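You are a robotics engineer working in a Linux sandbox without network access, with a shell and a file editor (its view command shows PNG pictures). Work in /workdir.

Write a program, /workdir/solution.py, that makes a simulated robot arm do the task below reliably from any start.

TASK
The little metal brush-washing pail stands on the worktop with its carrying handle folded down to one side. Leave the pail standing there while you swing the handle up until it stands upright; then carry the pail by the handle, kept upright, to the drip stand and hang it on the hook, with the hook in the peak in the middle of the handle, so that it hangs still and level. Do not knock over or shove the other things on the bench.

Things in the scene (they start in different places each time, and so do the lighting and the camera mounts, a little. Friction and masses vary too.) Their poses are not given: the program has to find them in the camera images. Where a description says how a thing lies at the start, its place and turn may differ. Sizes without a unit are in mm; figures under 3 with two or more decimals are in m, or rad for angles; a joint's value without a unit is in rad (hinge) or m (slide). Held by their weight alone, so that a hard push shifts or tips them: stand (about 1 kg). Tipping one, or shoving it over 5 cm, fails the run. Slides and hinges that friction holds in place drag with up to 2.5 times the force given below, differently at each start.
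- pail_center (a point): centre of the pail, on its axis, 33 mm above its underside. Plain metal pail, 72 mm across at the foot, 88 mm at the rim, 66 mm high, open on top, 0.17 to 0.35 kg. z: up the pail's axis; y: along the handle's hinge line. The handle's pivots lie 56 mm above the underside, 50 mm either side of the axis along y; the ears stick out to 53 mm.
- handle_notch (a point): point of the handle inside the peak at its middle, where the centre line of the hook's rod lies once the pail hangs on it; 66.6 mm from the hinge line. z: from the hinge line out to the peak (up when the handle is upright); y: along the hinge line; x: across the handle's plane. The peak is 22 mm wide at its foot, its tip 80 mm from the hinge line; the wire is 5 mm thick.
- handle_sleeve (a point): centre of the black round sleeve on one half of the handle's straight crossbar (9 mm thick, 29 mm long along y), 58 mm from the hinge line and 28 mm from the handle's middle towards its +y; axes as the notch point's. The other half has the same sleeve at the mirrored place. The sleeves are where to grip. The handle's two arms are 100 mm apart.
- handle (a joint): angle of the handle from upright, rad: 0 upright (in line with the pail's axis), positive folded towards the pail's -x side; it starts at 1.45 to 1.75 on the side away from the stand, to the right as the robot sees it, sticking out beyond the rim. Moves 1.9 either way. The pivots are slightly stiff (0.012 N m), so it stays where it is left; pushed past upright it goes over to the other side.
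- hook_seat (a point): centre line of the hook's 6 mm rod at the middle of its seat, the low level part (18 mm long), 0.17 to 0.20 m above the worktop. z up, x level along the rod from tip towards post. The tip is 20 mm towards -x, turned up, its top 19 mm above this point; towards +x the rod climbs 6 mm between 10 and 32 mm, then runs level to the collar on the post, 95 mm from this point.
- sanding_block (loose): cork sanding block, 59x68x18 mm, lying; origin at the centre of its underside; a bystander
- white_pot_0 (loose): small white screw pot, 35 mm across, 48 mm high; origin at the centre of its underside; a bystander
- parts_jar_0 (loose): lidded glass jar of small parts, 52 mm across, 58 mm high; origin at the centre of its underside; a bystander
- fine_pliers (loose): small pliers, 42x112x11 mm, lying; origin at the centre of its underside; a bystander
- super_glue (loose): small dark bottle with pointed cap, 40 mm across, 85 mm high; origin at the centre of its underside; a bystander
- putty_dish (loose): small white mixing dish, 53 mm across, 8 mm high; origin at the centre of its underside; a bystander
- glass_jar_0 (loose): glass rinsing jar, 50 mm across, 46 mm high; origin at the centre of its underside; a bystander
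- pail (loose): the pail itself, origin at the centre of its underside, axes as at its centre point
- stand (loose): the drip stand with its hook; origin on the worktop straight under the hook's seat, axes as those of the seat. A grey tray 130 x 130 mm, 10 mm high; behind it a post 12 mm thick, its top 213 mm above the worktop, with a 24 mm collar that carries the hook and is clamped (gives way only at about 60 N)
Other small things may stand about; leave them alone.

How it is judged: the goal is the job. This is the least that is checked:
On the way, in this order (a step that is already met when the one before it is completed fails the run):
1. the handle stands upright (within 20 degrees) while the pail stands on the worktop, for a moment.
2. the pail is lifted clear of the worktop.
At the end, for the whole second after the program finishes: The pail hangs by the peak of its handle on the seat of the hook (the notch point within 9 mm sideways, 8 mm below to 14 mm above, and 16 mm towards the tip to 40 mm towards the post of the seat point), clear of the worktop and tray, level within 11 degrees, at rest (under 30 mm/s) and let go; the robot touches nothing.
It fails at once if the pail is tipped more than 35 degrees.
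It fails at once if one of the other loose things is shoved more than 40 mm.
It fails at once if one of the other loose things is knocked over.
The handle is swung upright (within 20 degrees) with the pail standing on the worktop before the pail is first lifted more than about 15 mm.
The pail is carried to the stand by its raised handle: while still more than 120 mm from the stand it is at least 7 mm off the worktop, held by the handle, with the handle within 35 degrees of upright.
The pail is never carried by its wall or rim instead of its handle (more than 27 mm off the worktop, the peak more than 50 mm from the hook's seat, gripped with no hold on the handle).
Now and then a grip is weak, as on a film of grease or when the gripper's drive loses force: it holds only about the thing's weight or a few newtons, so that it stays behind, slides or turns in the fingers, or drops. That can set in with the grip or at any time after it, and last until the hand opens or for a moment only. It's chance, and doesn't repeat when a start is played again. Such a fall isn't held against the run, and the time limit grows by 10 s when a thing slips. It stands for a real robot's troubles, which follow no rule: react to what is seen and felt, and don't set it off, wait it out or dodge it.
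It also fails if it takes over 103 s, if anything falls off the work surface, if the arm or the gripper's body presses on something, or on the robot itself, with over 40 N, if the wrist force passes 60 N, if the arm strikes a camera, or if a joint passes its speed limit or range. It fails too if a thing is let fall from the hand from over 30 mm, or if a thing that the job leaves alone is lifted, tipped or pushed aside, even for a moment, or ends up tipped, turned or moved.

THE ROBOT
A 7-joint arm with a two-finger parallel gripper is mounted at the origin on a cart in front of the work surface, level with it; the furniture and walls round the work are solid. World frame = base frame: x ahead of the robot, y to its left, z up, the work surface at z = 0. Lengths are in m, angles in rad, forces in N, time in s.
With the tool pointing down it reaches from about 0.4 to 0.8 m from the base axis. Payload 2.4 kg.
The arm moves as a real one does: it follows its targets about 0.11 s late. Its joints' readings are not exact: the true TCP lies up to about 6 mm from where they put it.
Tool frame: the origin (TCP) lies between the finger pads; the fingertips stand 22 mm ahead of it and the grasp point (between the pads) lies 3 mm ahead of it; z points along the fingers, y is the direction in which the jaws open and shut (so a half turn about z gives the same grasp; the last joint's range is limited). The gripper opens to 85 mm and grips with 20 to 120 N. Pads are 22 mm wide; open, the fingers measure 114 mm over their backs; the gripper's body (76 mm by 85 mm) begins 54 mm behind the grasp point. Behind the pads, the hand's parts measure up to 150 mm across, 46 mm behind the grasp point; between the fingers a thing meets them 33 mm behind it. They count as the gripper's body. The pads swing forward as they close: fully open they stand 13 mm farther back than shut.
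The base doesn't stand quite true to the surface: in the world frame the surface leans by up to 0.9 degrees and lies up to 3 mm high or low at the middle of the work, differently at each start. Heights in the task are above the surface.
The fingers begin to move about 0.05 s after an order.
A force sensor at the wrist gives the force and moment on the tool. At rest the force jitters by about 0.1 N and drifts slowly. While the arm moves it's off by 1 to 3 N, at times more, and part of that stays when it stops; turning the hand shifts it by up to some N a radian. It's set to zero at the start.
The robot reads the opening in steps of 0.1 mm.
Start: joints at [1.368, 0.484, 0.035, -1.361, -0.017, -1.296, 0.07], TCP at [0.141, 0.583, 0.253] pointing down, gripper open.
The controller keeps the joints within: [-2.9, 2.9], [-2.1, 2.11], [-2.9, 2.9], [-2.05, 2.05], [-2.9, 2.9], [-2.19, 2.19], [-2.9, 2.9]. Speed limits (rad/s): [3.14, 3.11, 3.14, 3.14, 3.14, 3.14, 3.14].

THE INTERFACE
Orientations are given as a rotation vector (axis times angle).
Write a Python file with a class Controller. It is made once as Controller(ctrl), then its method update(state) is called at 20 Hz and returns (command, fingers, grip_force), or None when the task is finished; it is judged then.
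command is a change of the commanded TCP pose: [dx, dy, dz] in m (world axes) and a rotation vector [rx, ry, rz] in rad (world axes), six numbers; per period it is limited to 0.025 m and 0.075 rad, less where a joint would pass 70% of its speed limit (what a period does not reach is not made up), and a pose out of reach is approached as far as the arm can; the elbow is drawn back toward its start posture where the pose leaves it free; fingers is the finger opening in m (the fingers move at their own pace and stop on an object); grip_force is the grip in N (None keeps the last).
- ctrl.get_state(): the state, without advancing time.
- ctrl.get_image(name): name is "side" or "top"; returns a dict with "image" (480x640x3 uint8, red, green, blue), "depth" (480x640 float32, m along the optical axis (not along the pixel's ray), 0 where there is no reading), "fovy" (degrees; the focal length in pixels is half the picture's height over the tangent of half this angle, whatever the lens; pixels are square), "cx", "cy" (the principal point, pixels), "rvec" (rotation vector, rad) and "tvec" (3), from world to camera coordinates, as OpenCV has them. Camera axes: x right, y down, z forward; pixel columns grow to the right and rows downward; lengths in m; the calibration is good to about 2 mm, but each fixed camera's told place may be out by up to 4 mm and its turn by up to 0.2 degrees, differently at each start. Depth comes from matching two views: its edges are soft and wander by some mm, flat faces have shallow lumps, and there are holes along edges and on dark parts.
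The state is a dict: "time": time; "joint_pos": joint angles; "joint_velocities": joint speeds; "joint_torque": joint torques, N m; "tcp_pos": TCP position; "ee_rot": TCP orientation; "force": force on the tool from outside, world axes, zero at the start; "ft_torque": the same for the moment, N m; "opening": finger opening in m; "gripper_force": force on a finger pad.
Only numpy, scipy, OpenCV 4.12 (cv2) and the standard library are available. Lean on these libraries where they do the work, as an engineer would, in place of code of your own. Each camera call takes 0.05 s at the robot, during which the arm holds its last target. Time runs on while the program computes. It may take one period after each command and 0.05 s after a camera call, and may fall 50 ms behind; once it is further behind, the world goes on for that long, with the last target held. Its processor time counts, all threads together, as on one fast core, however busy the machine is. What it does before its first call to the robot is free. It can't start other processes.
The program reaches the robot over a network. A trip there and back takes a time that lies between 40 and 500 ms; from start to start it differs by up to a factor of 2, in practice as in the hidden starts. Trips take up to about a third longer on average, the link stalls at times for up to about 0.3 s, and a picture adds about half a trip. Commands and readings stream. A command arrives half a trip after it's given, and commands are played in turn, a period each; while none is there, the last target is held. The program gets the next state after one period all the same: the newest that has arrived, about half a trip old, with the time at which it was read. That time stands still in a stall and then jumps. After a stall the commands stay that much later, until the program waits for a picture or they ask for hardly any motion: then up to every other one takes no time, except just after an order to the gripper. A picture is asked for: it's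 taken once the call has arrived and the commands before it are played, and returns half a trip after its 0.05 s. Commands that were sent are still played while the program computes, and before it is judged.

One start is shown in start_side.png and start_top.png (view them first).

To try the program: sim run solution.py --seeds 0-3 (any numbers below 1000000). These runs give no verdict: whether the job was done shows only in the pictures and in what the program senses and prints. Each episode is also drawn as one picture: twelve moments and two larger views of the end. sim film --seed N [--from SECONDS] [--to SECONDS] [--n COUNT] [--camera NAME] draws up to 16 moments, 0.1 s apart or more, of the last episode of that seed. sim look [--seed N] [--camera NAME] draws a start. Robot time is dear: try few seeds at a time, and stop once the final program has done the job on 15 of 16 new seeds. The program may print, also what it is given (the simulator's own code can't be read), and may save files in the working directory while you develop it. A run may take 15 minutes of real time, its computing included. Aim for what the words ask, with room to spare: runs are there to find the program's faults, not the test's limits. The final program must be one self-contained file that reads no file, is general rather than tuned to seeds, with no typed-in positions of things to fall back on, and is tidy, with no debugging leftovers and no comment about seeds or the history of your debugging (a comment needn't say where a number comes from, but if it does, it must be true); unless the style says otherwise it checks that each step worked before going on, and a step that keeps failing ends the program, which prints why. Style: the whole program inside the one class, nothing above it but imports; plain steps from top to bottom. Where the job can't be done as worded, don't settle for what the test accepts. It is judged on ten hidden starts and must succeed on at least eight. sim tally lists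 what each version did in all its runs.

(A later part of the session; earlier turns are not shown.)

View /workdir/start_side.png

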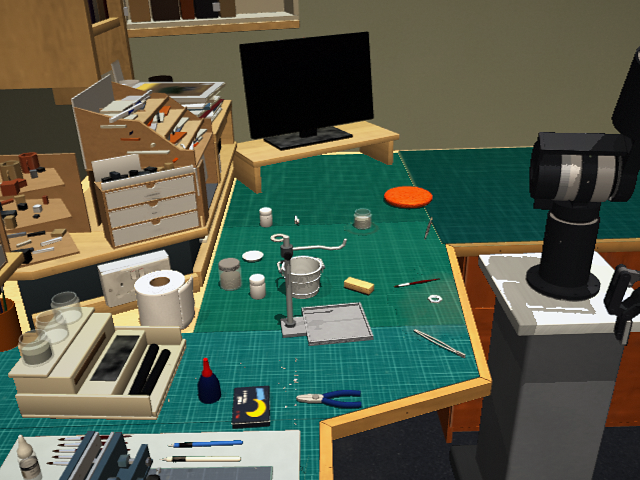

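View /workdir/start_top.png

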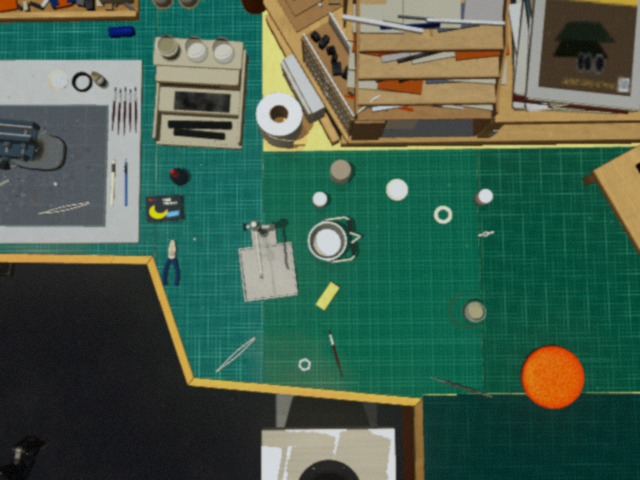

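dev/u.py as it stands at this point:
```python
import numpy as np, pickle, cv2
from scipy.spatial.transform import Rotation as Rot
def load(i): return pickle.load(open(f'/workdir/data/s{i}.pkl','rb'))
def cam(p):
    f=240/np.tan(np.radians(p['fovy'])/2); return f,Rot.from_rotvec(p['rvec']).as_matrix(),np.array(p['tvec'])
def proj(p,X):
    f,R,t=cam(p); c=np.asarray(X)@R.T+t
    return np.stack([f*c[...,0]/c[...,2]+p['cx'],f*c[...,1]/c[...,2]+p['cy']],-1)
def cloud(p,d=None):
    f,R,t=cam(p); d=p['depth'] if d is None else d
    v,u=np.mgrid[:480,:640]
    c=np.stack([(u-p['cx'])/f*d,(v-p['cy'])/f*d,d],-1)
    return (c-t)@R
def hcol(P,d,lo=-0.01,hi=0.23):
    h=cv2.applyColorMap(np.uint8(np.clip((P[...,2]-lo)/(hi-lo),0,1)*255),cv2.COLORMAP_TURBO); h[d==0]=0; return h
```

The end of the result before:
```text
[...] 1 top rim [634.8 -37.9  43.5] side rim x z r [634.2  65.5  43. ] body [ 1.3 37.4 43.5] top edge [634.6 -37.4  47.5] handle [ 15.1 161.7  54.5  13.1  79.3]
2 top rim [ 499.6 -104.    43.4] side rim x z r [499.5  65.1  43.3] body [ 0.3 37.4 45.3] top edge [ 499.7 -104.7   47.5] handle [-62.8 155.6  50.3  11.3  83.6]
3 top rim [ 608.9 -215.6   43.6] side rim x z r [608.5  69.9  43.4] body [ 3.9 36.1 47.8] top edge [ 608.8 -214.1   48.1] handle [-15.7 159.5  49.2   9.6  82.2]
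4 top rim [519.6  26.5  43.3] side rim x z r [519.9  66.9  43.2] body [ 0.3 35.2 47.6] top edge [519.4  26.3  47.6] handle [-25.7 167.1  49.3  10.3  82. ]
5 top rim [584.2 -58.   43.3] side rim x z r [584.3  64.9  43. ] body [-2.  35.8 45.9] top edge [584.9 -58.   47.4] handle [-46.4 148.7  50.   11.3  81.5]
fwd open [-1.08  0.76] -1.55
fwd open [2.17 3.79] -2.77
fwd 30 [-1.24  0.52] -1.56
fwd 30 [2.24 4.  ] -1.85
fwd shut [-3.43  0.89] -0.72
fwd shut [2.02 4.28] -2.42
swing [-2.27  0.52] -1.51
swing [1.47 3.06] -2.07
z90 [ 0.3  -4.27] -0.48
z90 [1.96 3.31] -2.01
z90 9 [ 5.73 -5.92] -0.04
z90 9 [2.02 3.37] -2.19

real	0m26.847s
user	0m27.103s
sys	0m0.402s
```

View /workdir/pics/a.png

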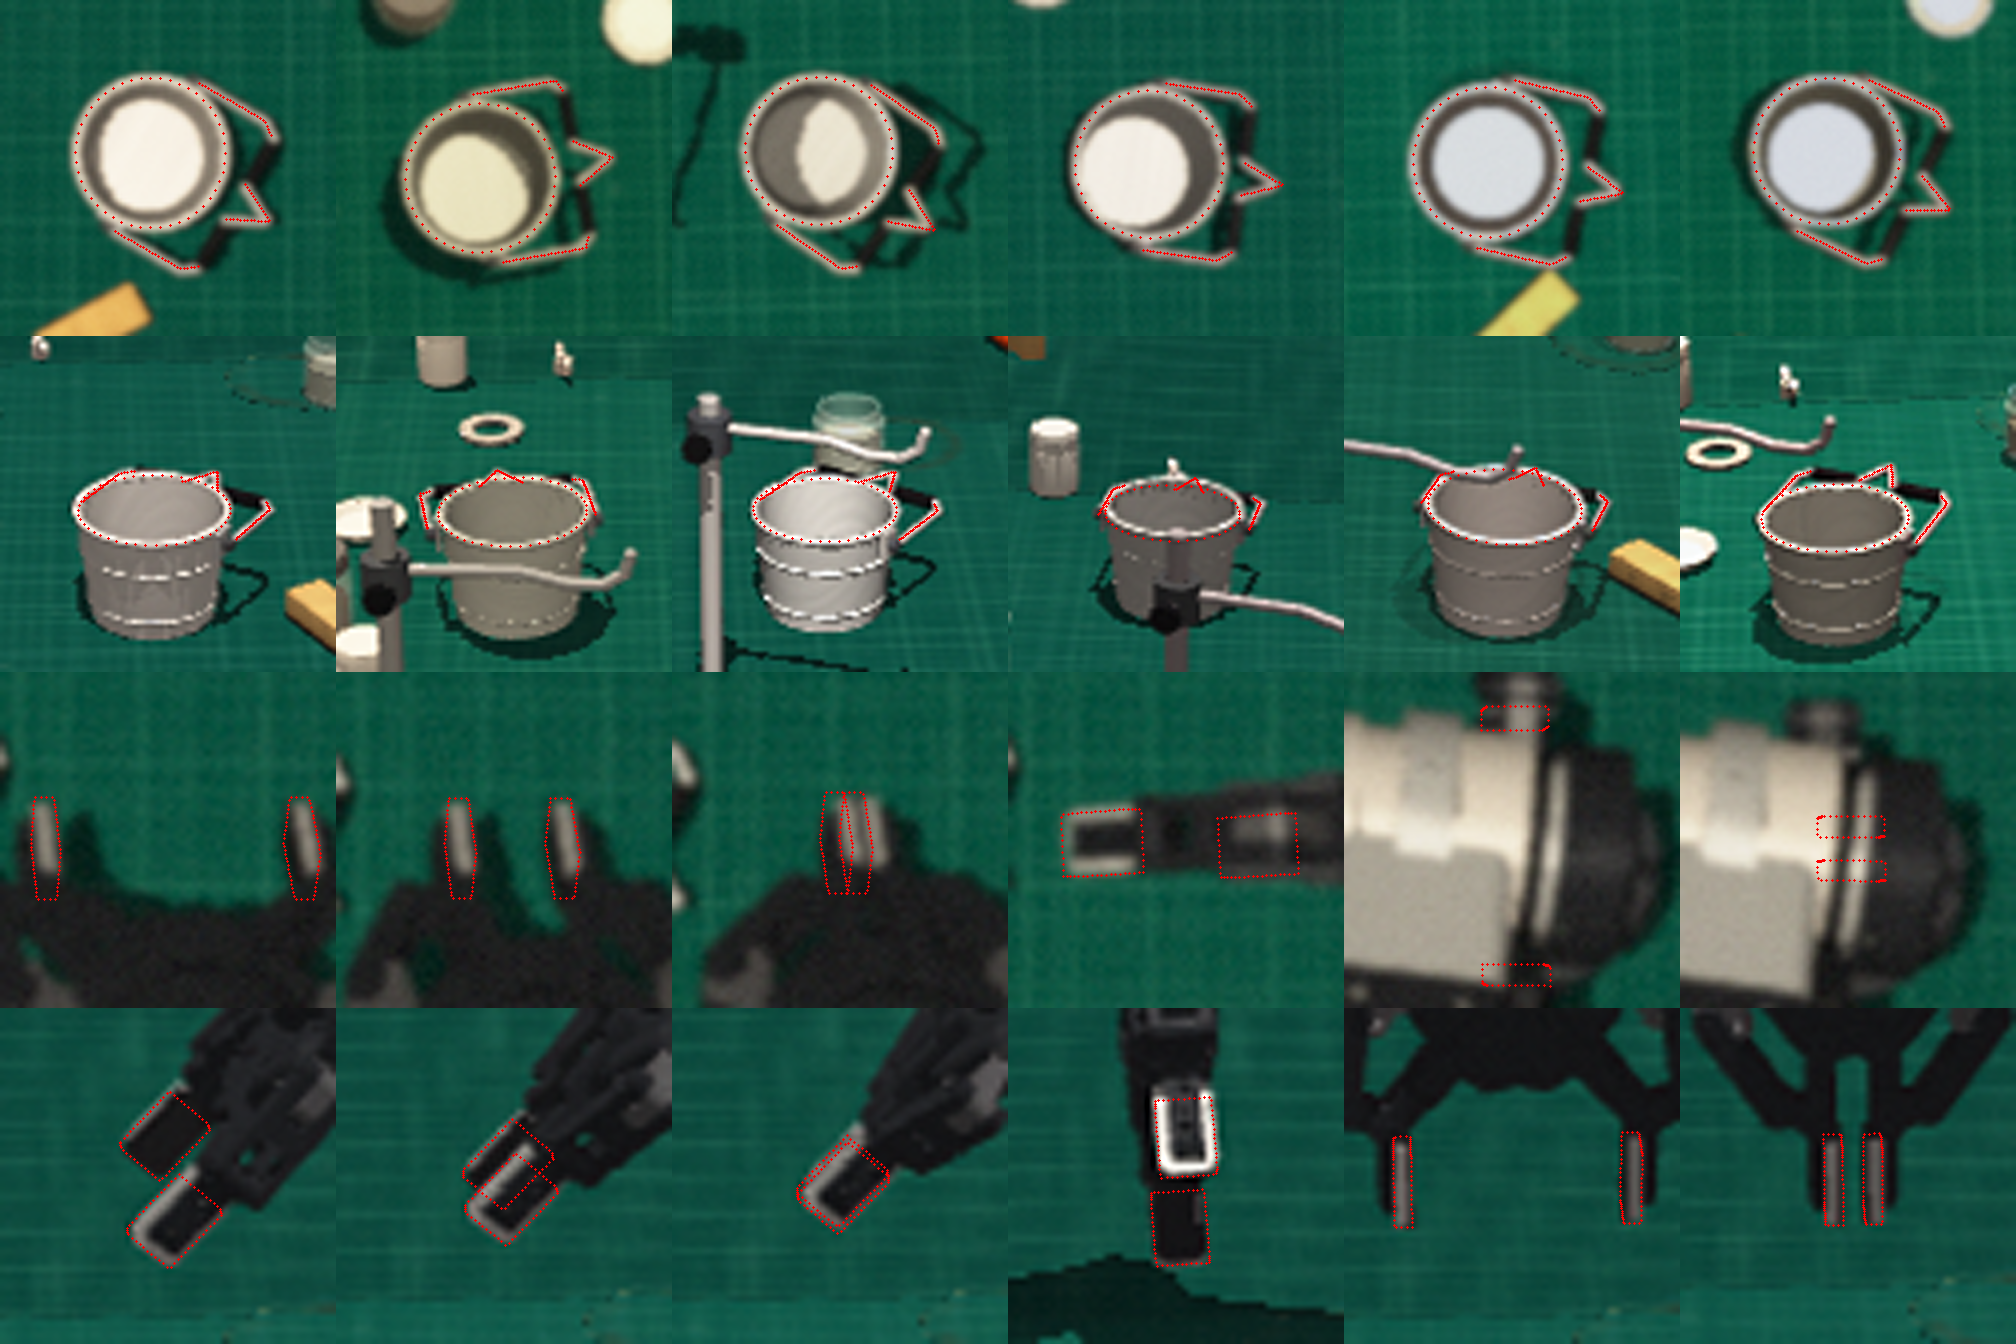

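```bash
cd /workdir; cat > solution.py <<'E'
import cv2
import numpy as np
from numpy.linalg import inv, norm
from scipy.interpolate import PchipInterpolator
from scipy.optimize import differential_evolution
from scipy.spatial import cKDTree
from scipy.spatial.transform import Rotation, Slerp


class Controller:
    """Swings the pail's handle up, carries the pail by it and hangs it on the hook.

    Poses are 4x4 matrices in the world frame; lengths in m, angles in rad. A pail is a pair
    (pose of its body, angle of its handle). Steps that move the arm are generators which
    yield one command per period.
    """

    class Failed(Exception):
        """The job cannot go on."""

    class Slipped(Exception):
        """The pail has moved in the fingers or has left them."""

    PERIOD = 0.05
    WORK_AREA = np.array([[0.34, -0.40], [0.76, 0.38]])  # searched for the pail and the stand
    TRAVEL_HEIGHT = 0.26  # the empty hand passes over everything on the mat, the stand too
    GRIP_FORCE = 60.0

    HINGE = 0.056        # above the pail's underside
    BAR = 0.058          # sleeves, from the hinge line
    NOTCH = 0.0666       # from the hinge line
    SLEEVE = 0.009       # thickness
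    GRIP_OFFSET = 0.030  # pads' middle from the handle's middle
    UPRIGHT = np.radians(5)

    # How a curve shows in a picture: the channel, and (pixels across the curve, weight) pairs.
    WIRE = ("light", ((0.0, 1.0), (-2.2, -0.5), (2.2, -0.5)))
    DARK_BAR = ("plain", ((0.0, 1.0), (-3.2, -0.5), (3.2, -0.5)))
    EDGE = ("plain", ((-0.8, 1.0), (0.8, -1.0)))

    def __init__(self, ctrl):
        self.ctrl = ctrl
        self.state = None
        self.target = None   # commanded pose of the TCP
        self.fingers = 0.085
        self.holding = False
        self.pixel_shift = {"top": np.zeros(2), "side": np.zeros(2)}
        self.surface = None  # frame of the worktop
        self.seat = None     # frame of the hook's seat
        self.clutter = None  # points on the things that are to be left alone
        self.stand_points = None
        self.steps = self.job()

    def update(self, state):
        self.state = state
        try:
            return next(self.steps), self.fingers, self.GRIP_FORCE
        except StopIteration:
            print("Done: the pail hangs on the hook.")
        except self.Failed as reason:
            print(f"Stopped: {reason}.")
        return None

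    # ------------------------------------------------------------------ the job

    def job(self):
        self.target = self.hand_pose()

        # Survey the bench, and line the cameras up with the arm by showing them its fingers.
        views = self.look(frames=2)
        self.surface = self.find_surface(views)
        yield from self.align_cameras(views)
        self.seat = self.find_hook(views)
        pail = self.find_pail(views)
        self.map_obstacles(views["top"], pail)

        # Each round does what the pail needs next, then looks at the outcome.
        for _ in range(8):
            try:
                if self.is_on_hook(pail):
                    if self.hangs_well(pail):
                        yield from self.wait_until_still(pail)
                        return
                    held = yield from self.grip(pail)
                    yield from self.hang(held)
                elif abs(pail[1]) > self.UPRIGHT:
                    yield from self.swing_handle_up(pail)
                else:
                    held = yield from self.grip(pail)
                    held = yield from self.carry_to_hook(pail, held)
                    yield from self.hang(held)
            except self.Slipped as reason:
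                print(f"Starting over: {reason}.")
            yield from self.let_go_and_stand_back()
            pail = self.find_pail(self.look())
        raise self.Failed("the pail still does not hang after repeated tries")

    def align_cameras(self, views):
        """Shifts each camera's picture so that the fingertips appear where the arm puts them."""
        spots = np.array([[x, y, 0.16] for x in np.arange(0.48, 0.59, 0.02)
                          for y in np.arange(-0.26, -0.09, 0.02)])
        background = 0.0
        for view in views.values():
            litter = cv2.blur(np.float32(view["plain"] > -25), (25, 25))
            background = background + self.sample(litter, self.project(view, spots))
        spot = spots[np.argmin(background + 0.1 * norm(spots - spots.mean(0), axis=1))]

        self.fingers = 0.0
        goal = self.slanted_hand(spot)
        halfway = self.blend(self.target, goal, 0.5)
        halfway[:3, 3] = [*(0.5 * halfway[:2, 3] / norm(halfway[:2, 3])), self.TRAVEL_HEIGHT + 0.07]
        yield from self.move([halfway, self.raised(goal), goal], speed=0.40)

        tips = self.place(self.hand_pose(), self.box((-0.0115, -0.007, 0.0), (0.0115, 0.007, 0.0225)))
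        for name, view in self.look(frames=2, ceiling=np.inf).items():
            outline = self.project(view, self.outline(view, tips))
            shift, score = self.best_fit(
                lambda shifts: self.contrast(view, outline + shifts[:, None], self.EDGE).mean(-1), [7, 7])
            if score < 0.45:
                raise self.Failed(f"the {name} camera does not show the fingertips")
            self.pixel_shift[name] += shift

    def swing_handle_up(self, pail):
        """Slides one pad under a sleeve and pushes it round the hinge.

        The sleeve is not clamped, so the hand cannot lift the pail or press it down.
        """
        body, angle = pail
        if angle < 0:
            body, angle = body @ self.frame(turn=(0, 0, np.pi)), -angle
        start = max(angle + 0.1, 1.8) if angle > 1.3 else angle + 0.12
        angles = np.linspace(start, 0.0, 10)
        openings = np.interp(angles, [0.7, 1.6], [0.026, 0.085])
        depths = np.interp(angles, [0.0, 0.8, 1.8], [0.017, 0.012, 0.016])  # sleeve from fingertip
        flip = np.sign(body[1, 0])

        plans = []
        for slant in np.radians([45, 35]):
            for along in (0.033, -0.033, 0.040, -0.040):
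                path = []
                for swing, opening, depth in zip(angles, openings, depths):
                    sleeve = self.handle_frame((body, swing)) @ self.frame((0, flip * along, self.BAR))
                    pad = sleeve @ self.frame(turn=(0, swing - min(swing, slant), 0))
                    tcp = ((opening - self.SLEEVE) / 2, 0, self.fingertip(opening) - depth)
                    path.append(pad @ self.frame(tcp) @ self.pointing_down(-flip * np.pi / 2))
                path.insert(0, path[0] @ self.frame((0, 0, -0.045)))
                room = min(map(self.clearance, path, [openings[0], *openings]))
                plans.append((min(room, 0.015), path))
        room, path = max(plans, key=lambda plan: plan[0])
        if room < 0.002:
            raise self.Failed("there is no room for the hand beside the handle")

        self.fingers = openings[0]
        yield from self.travel(path[0])
        yield from self.move([path[1]], speed=0.06, max_force=8, settle=False)
        yield from self.move(path[2:], openings[1:], speed=0.09, max_force=8, settle=False)
        free = self.target @ self.frame((0, flip * (openings[-1] - self.SLEEVE) / 2, 0))
        yield from self.move([free], speed=0.04, settle=False)

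    def grip(self, pail):
        """Clamps a sleeve. Returns the handle's frame as seen from the hand."""
        body, angle = pail
        heading = np.arctan2(body[1, 1], body[0, 1])
        if not np.radians(-135) < heading < np.radians(45):
            body, angle = body @ self.frame(turn=(0, 0, np.pi)), -angle
        handle = self.handle_frame((body, angle))
        standing_level = not self.is_on_hook(pail) and abs(angle) < self.UPRIGHT
        if standing_level:  # the closing pads then set the handle exactly upright
            handle = self.handle_frame((body, 0.0))

        opening = 0.030
        plans = []
        for lean in np.radians([0, 15, 30]):  # away from the peak, to keep clear of the hook
            hand = (handle @ self.frame((0, -self.GRIP_OFFSET, self.BAR), (lean, 0, 0))
                    @ self.frame((0, 0, 0.003)) @ self.pointing_down(np.pi / 2))
            above = hand @ self.frame((0, 0, -0.05))
            room = min(self.clearance(pose, opening) for pose in (hand, above))
            plans.append((min(room, 0.005), above, hand))
        room, above, hand = max(plans, key=lambda plan: plan[0])
        if room < 0.001:
            raise self.Failed("there is no room for the hand above the handle")

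        self.fingers = opening
        yield from self.travel(above, settle=False)
        yield from self.move([hand], speed=0.08, max_force=8)
        yield from self.move_fingers(0.0, seconds=0.8)
        yield from self.wait(1.2, until=lambda: self.state["gripper_force"] > self.GRIP_FORCE / 2)
        self.holding = True
        self.check_hold()
        return inv(self.hand_pose()) @ handle

    def carry_to_hook(self, pail, held):
        """Carries the pail low to the stand, checks its hold, and threads the handle over the tip."""
        body = pail[0]
        start = self.target
        x, y, _ = (inv(self.seat) @ body)[:3, 3]
        beside = (-0.055, -0.110) if y < -0.08 else (min(x, -0.085), y)
        corridor = self.place(self.seat, np.linspace((x, y, 0), (*beside, 0), 20))
        corridor = np.vstack([corridor, np.linspace(corridor[-1], self.seat[:3, 3], 10)])
        below = cKDTree(corridor[:, :2]).query(self.clutter[:, :2])[0] < 0.065
        lift = self.height(self.clutter[below]).max(initial=0.010) + 0.025
        notch_height = lift + self.HINGE + self.NOTCH - self.height(self.seat[:3, 3])

        lifted = self.frame((0, 0, lift - self.height(body[:3, 3]))) @ start
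        yield from self.move([lifted], speed=0.08, max_force=15, settle=False)
        yield from self.move([self.hand_at_hook(held, *beside, notch_height)], speed=0.20, max_force=15)

        seen = self.find_held_handle(held)
        if seen is None or self.has_shifted(held, seen):
            yield from self.move([lifted], speed=0.20, max_force=15)
            yield from self.lower(norm(lifted[:3, 3] - start[:3, 3]), speed=0.012)
            raise self.Slipped("the pail had shifted in the fingers and was set down")

        high = 0.040  # the hook passes midway between the rim and the crossbar
        path = [(beside[0], 0.6 * beside[1], high - 0.005), (-0.055, 0, high)]
        yield from self.move([self.hand_at_hook(seen, *point) for point in path],
                             speed=0.12, max_force=12, settle=False)
        yield from self.move([self.hand_at_hook(seen, 0, 0, high)], speed=0.06, max_force=7, settle=False)
        return seen

    def hang(self, held):
        """Lowers the peak onto the seat until the hook is felt to take the weight."""
        hover = 0.016
        for _ in range(3):
            yield from self.move([self.hand_at_hook(held, 0, 0, hover)], speed=0.04, max_force=12)
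            depth = yield from self.lower(hover + 0.005, speed=0.005)
            if depth is not None and depth > hover - 0.009:
                return
            yield from self.move([self.hand_at_hook(held, 0, 0, hover + 0.008)], speed=0.04, max_force=12)
            held = self.find_held_handle(held)
            if held is None:
                raise self.Slipped("the pail is not where the hand holds it")
        raise self.Failed("the hook does not find the peak of the handle")

    def let_go_and_stand_back(self):
        """Opens the fingers gently and takes the hand out of the cameras' way."""
        self.holding = False
        if self.fingers < self.SLEEVE:
            self.fingers = min(self.state["opening"], self.SLEEVE) - 0.001
            yield from self.move_fingers(0.014, seconds=1.0)
            yield from self.move_fingers(0.028, seconds=0.4)
            yield from self.wait(1.5, until=lambda: self.state["opening"] > 0.025)
        x, y, _ = self.target[:3, 3]
        yield from self.move([self.target @ self.frame((0, 0, -0.045))], speed=0.10, settle=False)
        aside = self.slanted_hand((np.clip(x, 0.48, 0.55), y - 0.14, self.TRAVEL_HEIGHT + 0.02))
        yield from self.move([self.raised(self.target), aside], speed=0.35, settle=False)
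        yield from self.wait(0.2)

    def wait_until_still(self, pail):
        for _ in range(6):
            yield from self.wait(0.25)
            before, pail = pail, self.find_pail(self.look())
            if norm((pail[0] - before[0])[:3, 3]) < 0.002 and self.hangs_well(pail):
                return
        raise self.Failed("the pail does not come to rest on the hook")

    # ------------------------------------------------------------------ checks

    def check_hold(self):
        if self.holding and abs(self.state["opening"] - self.SLEEVE) > 0.003:
            raise self.Slipped("the sleeve is not between the fingers")

    def has_shifted(self, held, seen):
        change = inv(held) @ seen
        turn = Rotation.from_matrix(change[:3, :3]).magnitude()
        sleeve = np.array([[0, -self.GRIP_OFFSET, self.BAR]])
        return turn > np.radians(8) or norm(self.place(change, sleeve) - sleeve) > 0.008

    def is_on_hook(self, pail):
        return self.height(pail[0][:3, 3]) > 0.03

    def hangs_well(self, pail):
        notch = self.handle_frame(pail) @ self.frame((0, 0, self.NOTCH))
        x, y, z = (inv(self.seat) @ notch)[:3, 3]
        level = pail[0][2, 2] > np.cos(np.radians(8))
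        return level and -0.013 < x < 0.030 and abs(y) < 0.007 and -0.006 < z < 0.009

    def clearance(self, hand, opening):
        """Least distance from the hand, taken as a set of boxes, to the clutter and the stand."""
        points = self.place(inv(hand), np.vstack([self.clutter, self.stand_points]))
        tip, half = self.fingertip(opening), opening / 2
        boxes = ((0.011, half + 0.015, tip), (0.018, half + 0.033, tip - 0.043),
                 (0.020, 0.072, tip - 0.075), (0.038, 0.043, -0.051))
        points[:, :2] = np.abs(points[:, :2])
        return min(norm(np.maximum(points - box, 0), axis=1).min() for box in boxes)

    # ------------------------------------------------------------------ finding things

    def find_surface(self, views):
        """Fits a plane to the green mat in each depth picture and averages the two."""
        planes = []
        for view in views.values():
            points = self.cloud(view)
            mat = points[self.in_work_area(points) & (abs(points[..., 2]) < 0.025) & (view["plain"] < -25)]
            if len(mat) < 1000:
                raise self.Failed("the worktop is not in view")
            planes.append(np.linalg.lstsq(np.c_[mat[:, :2], np.ones(len(mat))], mat[:, 2], rcond=None)[0])
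        slope_x, slope_y, level = np.mean(planes, axis=0)
        return self.frame((0, 0, level), (slope_y, -slope_x, 0))

    def find_hook(self, views):
        """Finds the tray as the widest patch that is not mat, then fits tray, post and hook."""
        top, side = views["top"], views["side"]
        points = self.cloud(top)
        width = cv2.distanceTransform(np.uint8(cv2.medianBlur(top["plain"], 5) > -22), cv2.DIST_L2, 5)
        middle = points.reshape(-1, 3)[np.argmax(width * self.in_work_area(points, below=0.03))]
        guess = self.on_surface(middle)

        square = self.outline(top, self.box((-0.066, -0.066, 0.005), (0.066, 0.066, 0.005)), guess)
        step, _ = self.best_fit(
            lambda q: self.evidence(top, guess @ self.nudge(q), square, self.EDGE) / len(square),
            [0.015, 0.015, 0, 0, 0, np.pi / 4])
        tall = points[points[..., 2] > 0.12]
        turns = [guess @ self.nudge(step) @ self.frame(turn=(0, 0, k * np.pi / 2)) for k in range(4)]
        guess = max(turns, key=lambda pose: np.sum(
            norm(self.place(inv(pose), tall)[:, :2] - (0.095, 0), axis=1) < 0.02))

        tray = self.box((-0.066, -0.066, 0), (0.066, 0.066, 0.010))
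        post = np.vstack([self.ring(0.0063, 0.025), self.ring(0.0063, 0.213)]) + (0.095, 0, 0)
        edges = [(view, self.outline(view, part, guess))
                 for view, part in ((top, tray), (side, tray), (side, post))]
        step, score = self.best_fit(
            lambda q: sum(self.evidence(view, guess @ self.nudge(q), edge, self.EDGE) / len(edge)
                          for view, edge in edges) / len(edges),
            [0.004, 0.004, 0.010, 0, 0, 0.03])
        stand = guess @ self.nudge(step)

        hook = self.curve([(-0.020, 0, 0.016), (-0.018, 0, 0.007), (-0.009, 0, 0), (0.010, 0, 0),
                           (0.032, 0, 0.006), (0.080, 0, 0.006)])
        seats = stand @ self.frame(np.outer(np.arange(0.163, 0.207, 0.00025), (0, 0, 1)))
        scores = self.evidence(side, seats, hook, self.WIRE) / len(hook)
        if score < 0.6 or scores.max() < 0.8:
            raise self.Failed("the stand and its hook were not found")
        seat = seats[np.argmax(scores)]
        pole = self.place(stand, self.curve([(0.095, 0, 0), (0.095, 0, 0.213)]))
        self.stand_points = np.vstack([self.place(seat, hook + (0, y, 0.003)) for y in (-0.003, 0.003)]
                                      + [pole + offset for offset in self.ring(0.012, 0)[::8]])
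        return seat

    def find_pail(self, views):
        """Looks for the pail on the hook and on the bench; the better match wins."""
        top = views["top"]
        points = self.cloud(top)
        heights = self.height(points)
        rim_high = np.float32((heights > 0.025) & (heights < 0.095) | (top["depth"] == 0))
        radius = 0.0433 * top["focal"] / (np.nanmedian(top["depth"][200:280, 280:360]) - 0.065)
        distance = np.hypot(*np.mgrid[-25:26, -25:26])
        ring, hollow = abs(distance - radius) < 1.2, distance < 0.65 * radius
        response = cv2.filter2D(rim_high, -1, ring / ring.sum() - 0.7 * hollow / hollow.sum())
        rims = self.cloud(top, at_height=0.065)
        guess = self.on_surface(rims.reshape(-1, 3)[np.argmax(response * self.in_work_area(rims))])
        body, score = self.fit_body(views, guess, 0.033, [0.010, 0.010, 0.010, 0, 0, 0])

        near_stand = norm((body - self.seat)[:2, 3]) < 0.12
        if near_stand or score < 1.2:
            tilted = self.fit_body(views, guess, 0.033, [0.012, 0.012, 0.012, 0.25, 0.25, 0])
            hanging = self.seat @ self.frame((0, 0, -self.HINGE - self.NOTCH))
            hung = self.fit_body(views, hanging, 0.033, [0.020, 0.012, 0.018, 0.40, 0.25, 0])
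            body, score = max(tilted, hung, key=lambda fit: fit[1])
        if score < 0.7:
            raise self.Failed("the pail was not found standing or hanging upright")

        yaw, angle = (grid.ravel() for grid in np.meshgrid(np.arange(0, np.pi, 0.06), np.arange(-1.9, 1.91, 0.08)))
        turned = body @ self.frame(turn=np.outer(yaw, (0, 0, 1)))
        best = np.argmax(self.handle_evidence(views, self.handle_frame((turned, angle))))
        body, angle = turned[best], angle[best]
        step, score = self.best_fit(
            lambda q: self.handle_evidence(views, self.handle_frame((body @ self.nudge(q), angle + q[:, 6]))),
            [0, 0, 0, 0, 0, 0.08, 0.12])
        if score < 0.4:
            raise self.Failed("the pail's handle was not found")
        return body @ self.nudge(step), angle + step[6]

    def find_held_handle(self, held):
        """Measures the handle's frame in the hand; None if the pail is not seen there."""
        views = self.look()
        hand = self.hand_pose()
        grip_point = (0, -self.GRIP_OFFSET, self.BAR)
        pivot = hand @ held @ self.frame(grip_point)
        to_handle = inv(self.frame(grip_point))
        to_body = to_handle @ self.frame((0, 0, -self.HINGE))
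        body_evidence = self.body_model(views, pivot @ to_body)
        step, score = self.best_fit(
            lambda q: (body_evidence(pivot @ self.nudge(q) @ to_body)
                       + 0.4 * self.handle_evidence(views, pivot @ self.nudge(q) @ to_handle)),
            [0.005, 0.010, 0.012, 0.40, 0.06, 0])
        return inv(hand) @ pivot @ self.nudge(step) @ to_handle if score > 0.7 else None

    def fit_body(self, views, guess, pivot_height, spans):
        pivot = self.frame((0, 0, pivot_height))
        evidence = self.body_model(views, guess)
        step, score = self.best_fit(lambda q: evidence(guess @ pivot @ self.nudge(q) @ inv(pivot)), spans)
        return guess @ pivot @ self.nudge(step) @ inv(pivot), score

    def body_model(self, views, guess):
        """Returns a function that scores poses of the pail's body near the guess."""
        rim = self.ring(0.0433, 0.0655)
        shape = np.vstack([self.ring(0.0365, 0), self.ring(0.0455, 0.063), self.ring(0.0455, 0.067)])
        parts = [(views["top"], rim, self.WIRE), (views["side"], rim, self.WIRE),
                 (views["side"], self.outline(views["side"], shape, guess), self.EDGE)]
        return lambda poses: sum(self.evidence(view, poses, curve, look) / len(curve)
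                                 for view, curve, look in parts) / len(parts)

    def handle_evidence(self, views, handles):
        """Scores frames of the handle by its bright wire and its black sleeves."""
        half = ((self.curve([(0, 0.050, 0.010), (0, 0.050, 0.050), (0, 0.044, 0.057)]), self.WIRE),
                (self.curve([(0, 0.040, self.BAR), (0, 0.016, self.BAR)]), self.DARK_BAR),
                (self.curve([(0, 0.011, self.BAR), (0, 0, 0.080)]), self.WIRE))
        total = sum(self.evidence(view, handles, curve * (1, sign, 1), look)
                    for view in views.values() for curve, look in half for sign in (1, -1))
        return total / (4 * sum(len(curve) for curve, _ in half))

    def map_obstacles(self, top, pail):
        """Keeps the raised points of the top view that belong to neither pail nor stand."""
        points = self.cloud(top)
        points = points[self.in_work_area(points, margin=0.12) & (self.height(points) > 0.010)]
        handle = self.place(self.handle_frame(pail), self.curve(
            [(0, 0.05, 0), (0, 0.05, self.BAR), (0, 0, self.BAR), (0, 0, 0.08),
             (0, 0, self.BAR), (0, -0.05, self.BAR), (0, -0.05, 0)]))
        on_pail = ((norm(points[:, :2] - pail[0][:2, 3], axis=1) < 0.062)
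                   | (cKDTree(handle[:, :2]).query(points[:, :2])[0] < 0.018))
        x, y, _ = self.place(inv(self.seat), points).T
        on_stand = (x > -0.07) & (x < np.where(abs(y) < 0.045, 0.125, 0.07)) & (abs(y) < 0.07)
        self.clutter = points[~on_pail & ~on_stand]

    # ------------------------------------------------------------------ pictures

    def look(self, frames=1, ceiling=0.30):
        """Takes pictures with both cameras. What is above the ceiling (the arm) is blanked."""
        views = {}
        for name in ("top", "side"):
            shots = [self.ctrl.get_image(name) for _ in range(frames if name == "top" else 1)]
            shot = shots[0]
            colour = np.mean([each["image"] for each in shots], axis=0, dtype=np.float32)
            view = views[name] = {
                "name": name,
                "camera": self.frame(shot["tvec"], shot["rvec"]),
                "focal": colour.shape[0] / 2 / np.tan(np.radians(shot["fovy"]) / 2),
                "centre": np.array([shot["cx"], shot["cy"]]),
                "depth": cv2.medianBlur(shot["depth"], 3),
                "light": np.minimum(colour[..., 0], colour[..., 2]),
                "plain": np.minimum(colour[..., 0] - colour[..., 1], 0),  # 0, less on the green mat
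            }
            view["hidden"] = np.float32(self.cloud(view)[..., 2] > ceiling)
        return views

    def project(self, view, points):
        seen = self.place(view["camera"], points)
        return view["focal"] * seen[..., :2] / seen[..., 2:] + view["centre"] + self.pixel_shift[view["name"]]

    def cloud(self, view, at_height=None):
        """World point of each pixel: by its depth (NaN in holes), or where its ray meets a height."""
        rows, columns = np.indices(view["depth"].shape, dtype=np.float32)
        u, v = view["centre"] + self.pixel_shift[view["name"]]
        pose = inv(view["camera"])
        rays = np.dstack([columns - u, rows - v, np.full_like(rows, view["focal"])]) @ pose[:3, :3].T / view["focal"]
        if at_height is None:
            depth = np.where(view["depth"] > 0, view["depth"], np.nan)
        else:
            depth = (at_height - pose[2, 3]) / rays[..., 2]
        return pose[:3, 3] + rays * depth[..., None]

    @staticmethod
    def sample(image, pixels):
        grid = np.float32(pixels).reshape(-1, pixels.shape[-2], 2)
        return cv2.remap(image, grid, None, cv2.INTER_CUBIC).reshape(pixels.shape[:-1])

    def contrast(self, view, pixels, look):
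        """How clearly each point of a curve in the picture has the given look."""
        channel, taps = look
        across = np.gradient(pixels, axis=-2)[..., ::-1] * (1, -1)
        across /= np.hypot(across[..., :1], across[..., 1:]) + 1e-9
        response = sum(weight * self.sample(view[channel], pixels + offset * across) for offset, weight in taps)
        return np.arcsinh(response / 20) * (self.sample(view["hidden"], pixels) < 0.5)

    def evidence(self, view, poses, curve, look):
        return self.contrast(view, self.project(view, self.place(poses, curve)), look).sum(-1)

    def outline(self, view, corners, pose=np.eye(4)):
        """The curve on a convex part that forms its silhouette in a view."""
        pixels = np.float32(self.project(view, self.place(pose, corners)))
        hull = cv2.convexHull(pixels, returnPoints=False)[:, 0]
        return self.curve(corners[np.append(hull, hull[0])])

    @staticmethod
    def best_fit(score, spans):
        """The parameters within +-spans that score highest, and their score."""
        result = differential_evolution(
            lambda population: -score(population.T), [(-span, span) for span in spans],
            popsize=20, maxiter=70, tol=0.002, polish=False, vectorized=True, updating="deferred", seed=0)
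        return result.x, -result.fun

    # ------------------------------------------------------------------ motion

    def move(self, poses, openings=None, speed=0.2, max_force=25.0, settle=True):
        """Moves smoothly through the poses; with settle, waits there and takes out any error."""
        poses = np.array([self.target, *poses])
        turns = Rotation.from_matrix(poses[:, :3, :3])
        legs = np.hypot(norm(np.diff(poses[:, :3, 3], axis=0), axis=1),
                        0.25 * (turns[1:] * turns[:-1].inv()).magnitude())
        knots = np.append(0, np.cumsum(legs + 1e-6))
        phase = np.linspace(0, 1, max(int(1.5 * knots[-1] / speed / self.PERIOD), 6) + 1)[1:]
        progress = np.minimum(knots[-1] * phase ** 2 * (3 - 2 * phase), knots[-1])
        path = self.frame(PchipInterpolator(knots, poses[:, :3, 3])(progress),
                          Slerp(knots, turns)(progress).as_rotvec())
        if openings is not None:
            openings = np.interp(progress, knots, [self.fingers, *openings])
        for index, pose in enumerate(path):
            if openings is not None:
                self.fingers = openings[index]
            if norm(self.state["force"]) > max_force:
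                raise self.Failed("the hand has run into something")
            yield from self.step(pose)
        if settle:
            yield from self.settle()

    def settle(self):
        """Waits for the arm to reach its target and makes up any motion that it has left out."""
        goal = self.target

        def arrived():
            shift, turn = np.split(self.difference(self.hand_pose(), goal), 2)
            return norm(shift) < 0.001 and norm(turn) < 0.01 and norm(self.state["joint_velocities"]) < 0.03

        for _ in range(3):
            yield from self.wait(1.5, until=arrived)
            if arrived():
                return
            self.target = self.hand_pose()
            yield from self.move([goal], speed=0.08, settle=False)
        raise self.Failed("the arm cannot reach the pose it needs")

    def travel(self, goal, settle=True):
        yield from self.move([self.raised(self.target), self.raised(goal), goal], speed=0.30, settle=settle)

    def lower(self, distance, speed):
        """Goes down until the load is felt to touch. Returns how far that was, or None."""
        start = self.target
        readings = []
        for _ in range(6):
            yield from self.step(start)
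            readings.append(self.state["force"])
        rest = np.mean(readings, axis=0)
        for depth in np.arange(0, distance + 0.8 * speed, speed * self.PERIOD):
            yield from self.step(self.frame((0, 0, -min(depth, distance))) @ start)
            readings.append(self.state["force"])
            if (np.array(readings[-3:]) - rest)[:, 2].min() > 1.3:
                depth = start[2, 3] - self.state["tcp_pos"][2]
                yield from self.move([self.frame((0, 0, -depth)) @ start], speed=0.03, max_force=45, settle=False)
                return depth
        return None

    def move_fingers(self, opening, seconds):
        for self.fingers in np.linspace(self.fingers, opening, round(seconds / self.PERIOD)):
            yield from self.step(self.target)

    def wait(self, seconds, until=lambda: False):
        for _ in range(round(seconds / self.PERIOD)):
            if until():
                return
            yield from self.step(self.target)

    def step(self, pose):
        """One period's command."""
        self.check_hold()
        command = self.difference(self.target, pose)
        self.target = pose
        yield command

    # ------------------------------------------------------------------ geometry

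    def hand_pose(self):
        return self.frame(self.state["tcp_pos"], self.state["ee_rot"])

    def handle_frame(self, pail):
        """Origin on the hinge line, z towards the peak."""
        body, angle = pail
        return body @ self.frame((0, 0, self.HINGE), np.multiply.outer(angle, (0, -1, 0)))

    def hand_at_hook(self, held, x, y, z):
        """The hand's pose that holds the handle plumb across the rod, its notch at x, y, z from the seat."""
        heading = np.arctan2(self.seat[1, 0], self.seat[0, 0])
        notch = self.frame(self.place(self.seat, np.array([[x, y, z]]))[0], (0, 0, heading + np.pi))
        return notch @ self.frame((0, 0, -self.NOTCH)) @ inv(held)

    def pointing_down(self, heading):
        return self.frame(turn=(0, 0, heading)) @ self.frame(turn=(np.pi, 0, 0))

    def slanted_hand(self, position):
        """Reaching in from the right, so that the arm hides nothing to the left of the fingers."""
        return self.frame(position, (np.pi / 4, 0, 0)) @ self.pointing_down(0)

    def raised(self, pose):
        return self.frame((0, 0, max(self.TRAVEL_HEIGHT - pose[2, 3], 0))) @ pose

    def on_surface(self, point):
        return self.surface @ self.frame(self.place(inv(self.surface), point[None])[0] * (1, 1, 0))

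    def height(self, points):
        return (points - self.surface[:3, 3]) @ self.surface[:3, 2]

    def in_work_area(self, points, margin=0.0, below=0.45):
        low, high = self.WORK_AREA + [[-margin], [margin]]
        return np.all((points[..., :2] > low) & (points[..., :2] < high), axis=-1) & (points[..., 2] < below)

    def nudge(self, parameters):
        return self.frame(parameters[..., :3], parameters[..., 3:6])

    def blend(self, first, second, share):
        shift, turn = np.split(share * self.difference(first, second), 2)
        pose = self.frame(turn=turn) @ first
        pose[:3, 3] = first[:3, 3] + shift
        return pose

    @staticmethod
    def difference(first, second):
        turn = Rotation.from_matrix(second[:3, :3] @ first[:3, :3].T)
        return np.append(second[:3, 3] - first[:3, 3], turn.as_rotvec())

    @staticmethod
    def fingertip(opening):
        """How far the fingertips stand ahead of the TCP."""
        return 0.022 - 0.013 * (opening / 0.085) ** 2.7

    @staticmethod
    def frame(shift=(0, 0, 0), turn=(0, 0, 0)):
        """A pose, or a stack of poses, from translation and rotation vector."""
        shift, turn = (np.array(part, dtype=float) for part in np.broadcast_arrays(shift, turn))
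        pose = np.zeros(shift.shape[:-1] + (4, 4))
        pose[..., :3, :3] = Rotation.from_rotvec(turn).as_matrix()
        pose[..., :3, 3] = shift
        pose[..., 3, 3] = 1
        return pose

    @staticmethod
    def place(pose, points):
        return points @ np.swapaxes(pose[..., :3, :3], -1, -2) + pose[..., None, :3, 3]

    @staticmethod
    def curve(corners):
        """Points about 3 mm apart along a polyline."""
        corners = np.array(corners, dtype=float)
        length = np.append(0, np.cumsum(norm(np.diff(corners, axis=0), axis=1)))
        stops = np.linspace(0, length[-1], int(length[-1] / 0.003) + 2)
        return np.column_stack([np.interp(stops, length, column) for column in corners.T])

    @staticmethod
    def ring(radius, height):
        angles = np.linspace(0, 2 * np.pi, 72, endpoint=False)
        return np.column_stack([radius * np.cos(angles), radius * np.sin(angles), np.full(72, height)])

    @staticmethod
    def box(low, high):
        return np.stack(np.meshgrid(*zip(low, high)), axis=-1).reshape(-1, 3)
E
cat > dev/off.py <<'E'
import sys,time; sys.path.insert(0,'/workdir')
from u import *
from solution import Controller
offs=[(2.28,1.23),(-.99,-1.65),(-1.09,3.22),(.17,.93),(-2.62,-.56),(-.67,-.09)]
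class C(Controller):
    def best_fit(s,f,sp):
        t=time.process_time(); r=Controller.best_fit(f,sp); print('   fit',np.round(r[0],4),round(r[1],2),'%.2fs'%(time.process_time()-t)); return r
class Fake:
    def __init__(s,d): s.d=d; s.k=0
    def get_image(s,n): s.k+=1; return s.d[n][s.k%3]
for i in range(6):
    c=C(Fake(load(i))); t=time.process_time(); v=c.look(2); t1=time.process_time(); c.surface=c.find_surface(v); c.pixel_shift['side']+=offs[i]
    c.seat=c.find_hook(v); t2=time.process_time(); p=c.find_pail(v); t3=time.process_time(); c.map_obstacles(v['top'],p)
    print(i,c.seat[:3,3].round(4),Rot.from_matrix(c.seat[:3,:3]).as_rotvec().round(3),p[0][:3,3].round(4),Rot.from_matrix(p[0][:3,:3]).as_rotvec().round(3),round(p[1],3),len(c.clutter),np.diff([t,t1,t2,t3,time.process_time()]).round(2))
E
cd dev; OMP_NUM_THREADS=1 OPENBLAS_NUM_THREADS=1 python3 off.py
```

```text
   fit [-0.0022 -0.0005  0.      0.      0.      0.1582] 1.29 0.06s
   fit [ 0.0003 -0.0001 -0.0007  0.      0.      0.0051] 1.4 0.13s
   fit [0.0013 0.0018 0.0016 0.     0.     0.    ] 2.11 0.08s
   fit [ 0.      0.      0.      0.      0.      0.0219 -0.0113] 2.12 0.05s
0 [0.666  0.1469 0.1995] [0.01  0.    0.163] [ 0.5439 -0.0178  0.0006] [ 0.009 -0.004  1.042] 1.609 24472 [0.11 0.33 0.29 0.05]
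   fit [-0.008  -0.0008  0.      0.      0.     -0.068 ] 1.38 0.06s
   fit [ 0.0001 -0.0002 -0.0008  0.      0.      0.0025] 1.33 0.15s
   fit [-0.0007  0.0008 -0.0002  0.      0.      0.    ] 1.78 0.09s
   fit [ 0.      0.      0.      0.      0.     -0.006  -0.0071] 2.02 0.04s
1 [0.5916 0.2359 0.1721] [-0.001  0.013 -0.066] [ 6.342e-01 -3.790e-02  1.000e-04] [0.011 0.01  1.734] 1.613 22913 [0.12 0.34 0.27 0.05]
   fit [-0.0025  0.0019  0.      0.      0.     -0.3154] 1.2 0.05s
   fit [ 0.0002 -0.0003  0.0027  0.      0.      0.0025] 1.43 0.14s
   fit [-0.0005  0.0018  0.0051  0.      0.      0.    ] 2.06 0.08s
   fit [ 0.      0.      0.      0.      0.     -0.0245 -0.0052] 2.08 0.04s
2 [0.4806 0.0799 0.1899] [ 0.013 -0.002 -0.313] [ 4.995e-01 -1.040e-01 -4.000e-04] [ 0.01  -0.009  0.935] 1.535 25312 [0.08 0.31 0.27 0.05]
   fit [-0.0037 -0.0003  0.      0.      0.     -0.2376] 1.39 0.07s
   fit [ 0.0003 -0.0004  0.0013  0.      0.      0.0003] 1.44 0.15s
   fit [0.0005 0.0012 0.005  0.     0.     0.    ] 1.9 0.07s
   fit [ 0.      0.      0.      0.      0.     -0.0353 -0.0511] 1.79 0.04s
3 [0.5002 0.1541 0.1754] [ 0.002 -0.015 -0.237] [ 0.6084 -0.2148  0.0048] [-0.01  -0.013  1.405] 1.649 22050 [0.08 0.35 0.26 0.05]
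   fit [-0.0027  0.0007  0.      0.      0.     -0.2326] 1.42 0.06s
   fit [ 0.0004 -0.0002  0.0004  0.      0.      0.0056] 1.48 0.14s
   fit [0.0001 0.001  0.0013 0.     0.     0.    ] 2.03 0.06s
   fit [ 0.      0.      0.      0.      0.     -0.013  -0.0167] 1.97 0.04s
4 [0.5445 0.2166 0.188 ] [-0.002  0.008 -0.227] [0.5197 0.0264 0.0014] [0.004 0.008 1.307] 1.683 25131 [0.1  0.32 0.25 0.05]
   fit [-0.0078  0.0023  0.      0.      0.     -0.321 ] 1.52 0.06s
   fit [-0.0002 -0.0007  0.0026  0.      0.      0.0035] 1.46 0.13s
   fit [0.0018 0.0016 0.0039 0.     0.     0.    ] 2.17 0.09s
   fit [0.     0.     0.     0.     0.     0.0226 0.0004] 2.41 0.05s
5 [0.6064 0.1239 0.202 ] [ 0.013 -0.    -0.318] [ 0.5843 -0.0581 -0.0011] [ 0.01  -0.009  1.103] 1.46 22823 [0.09 0.32 0.29 0.05]
```

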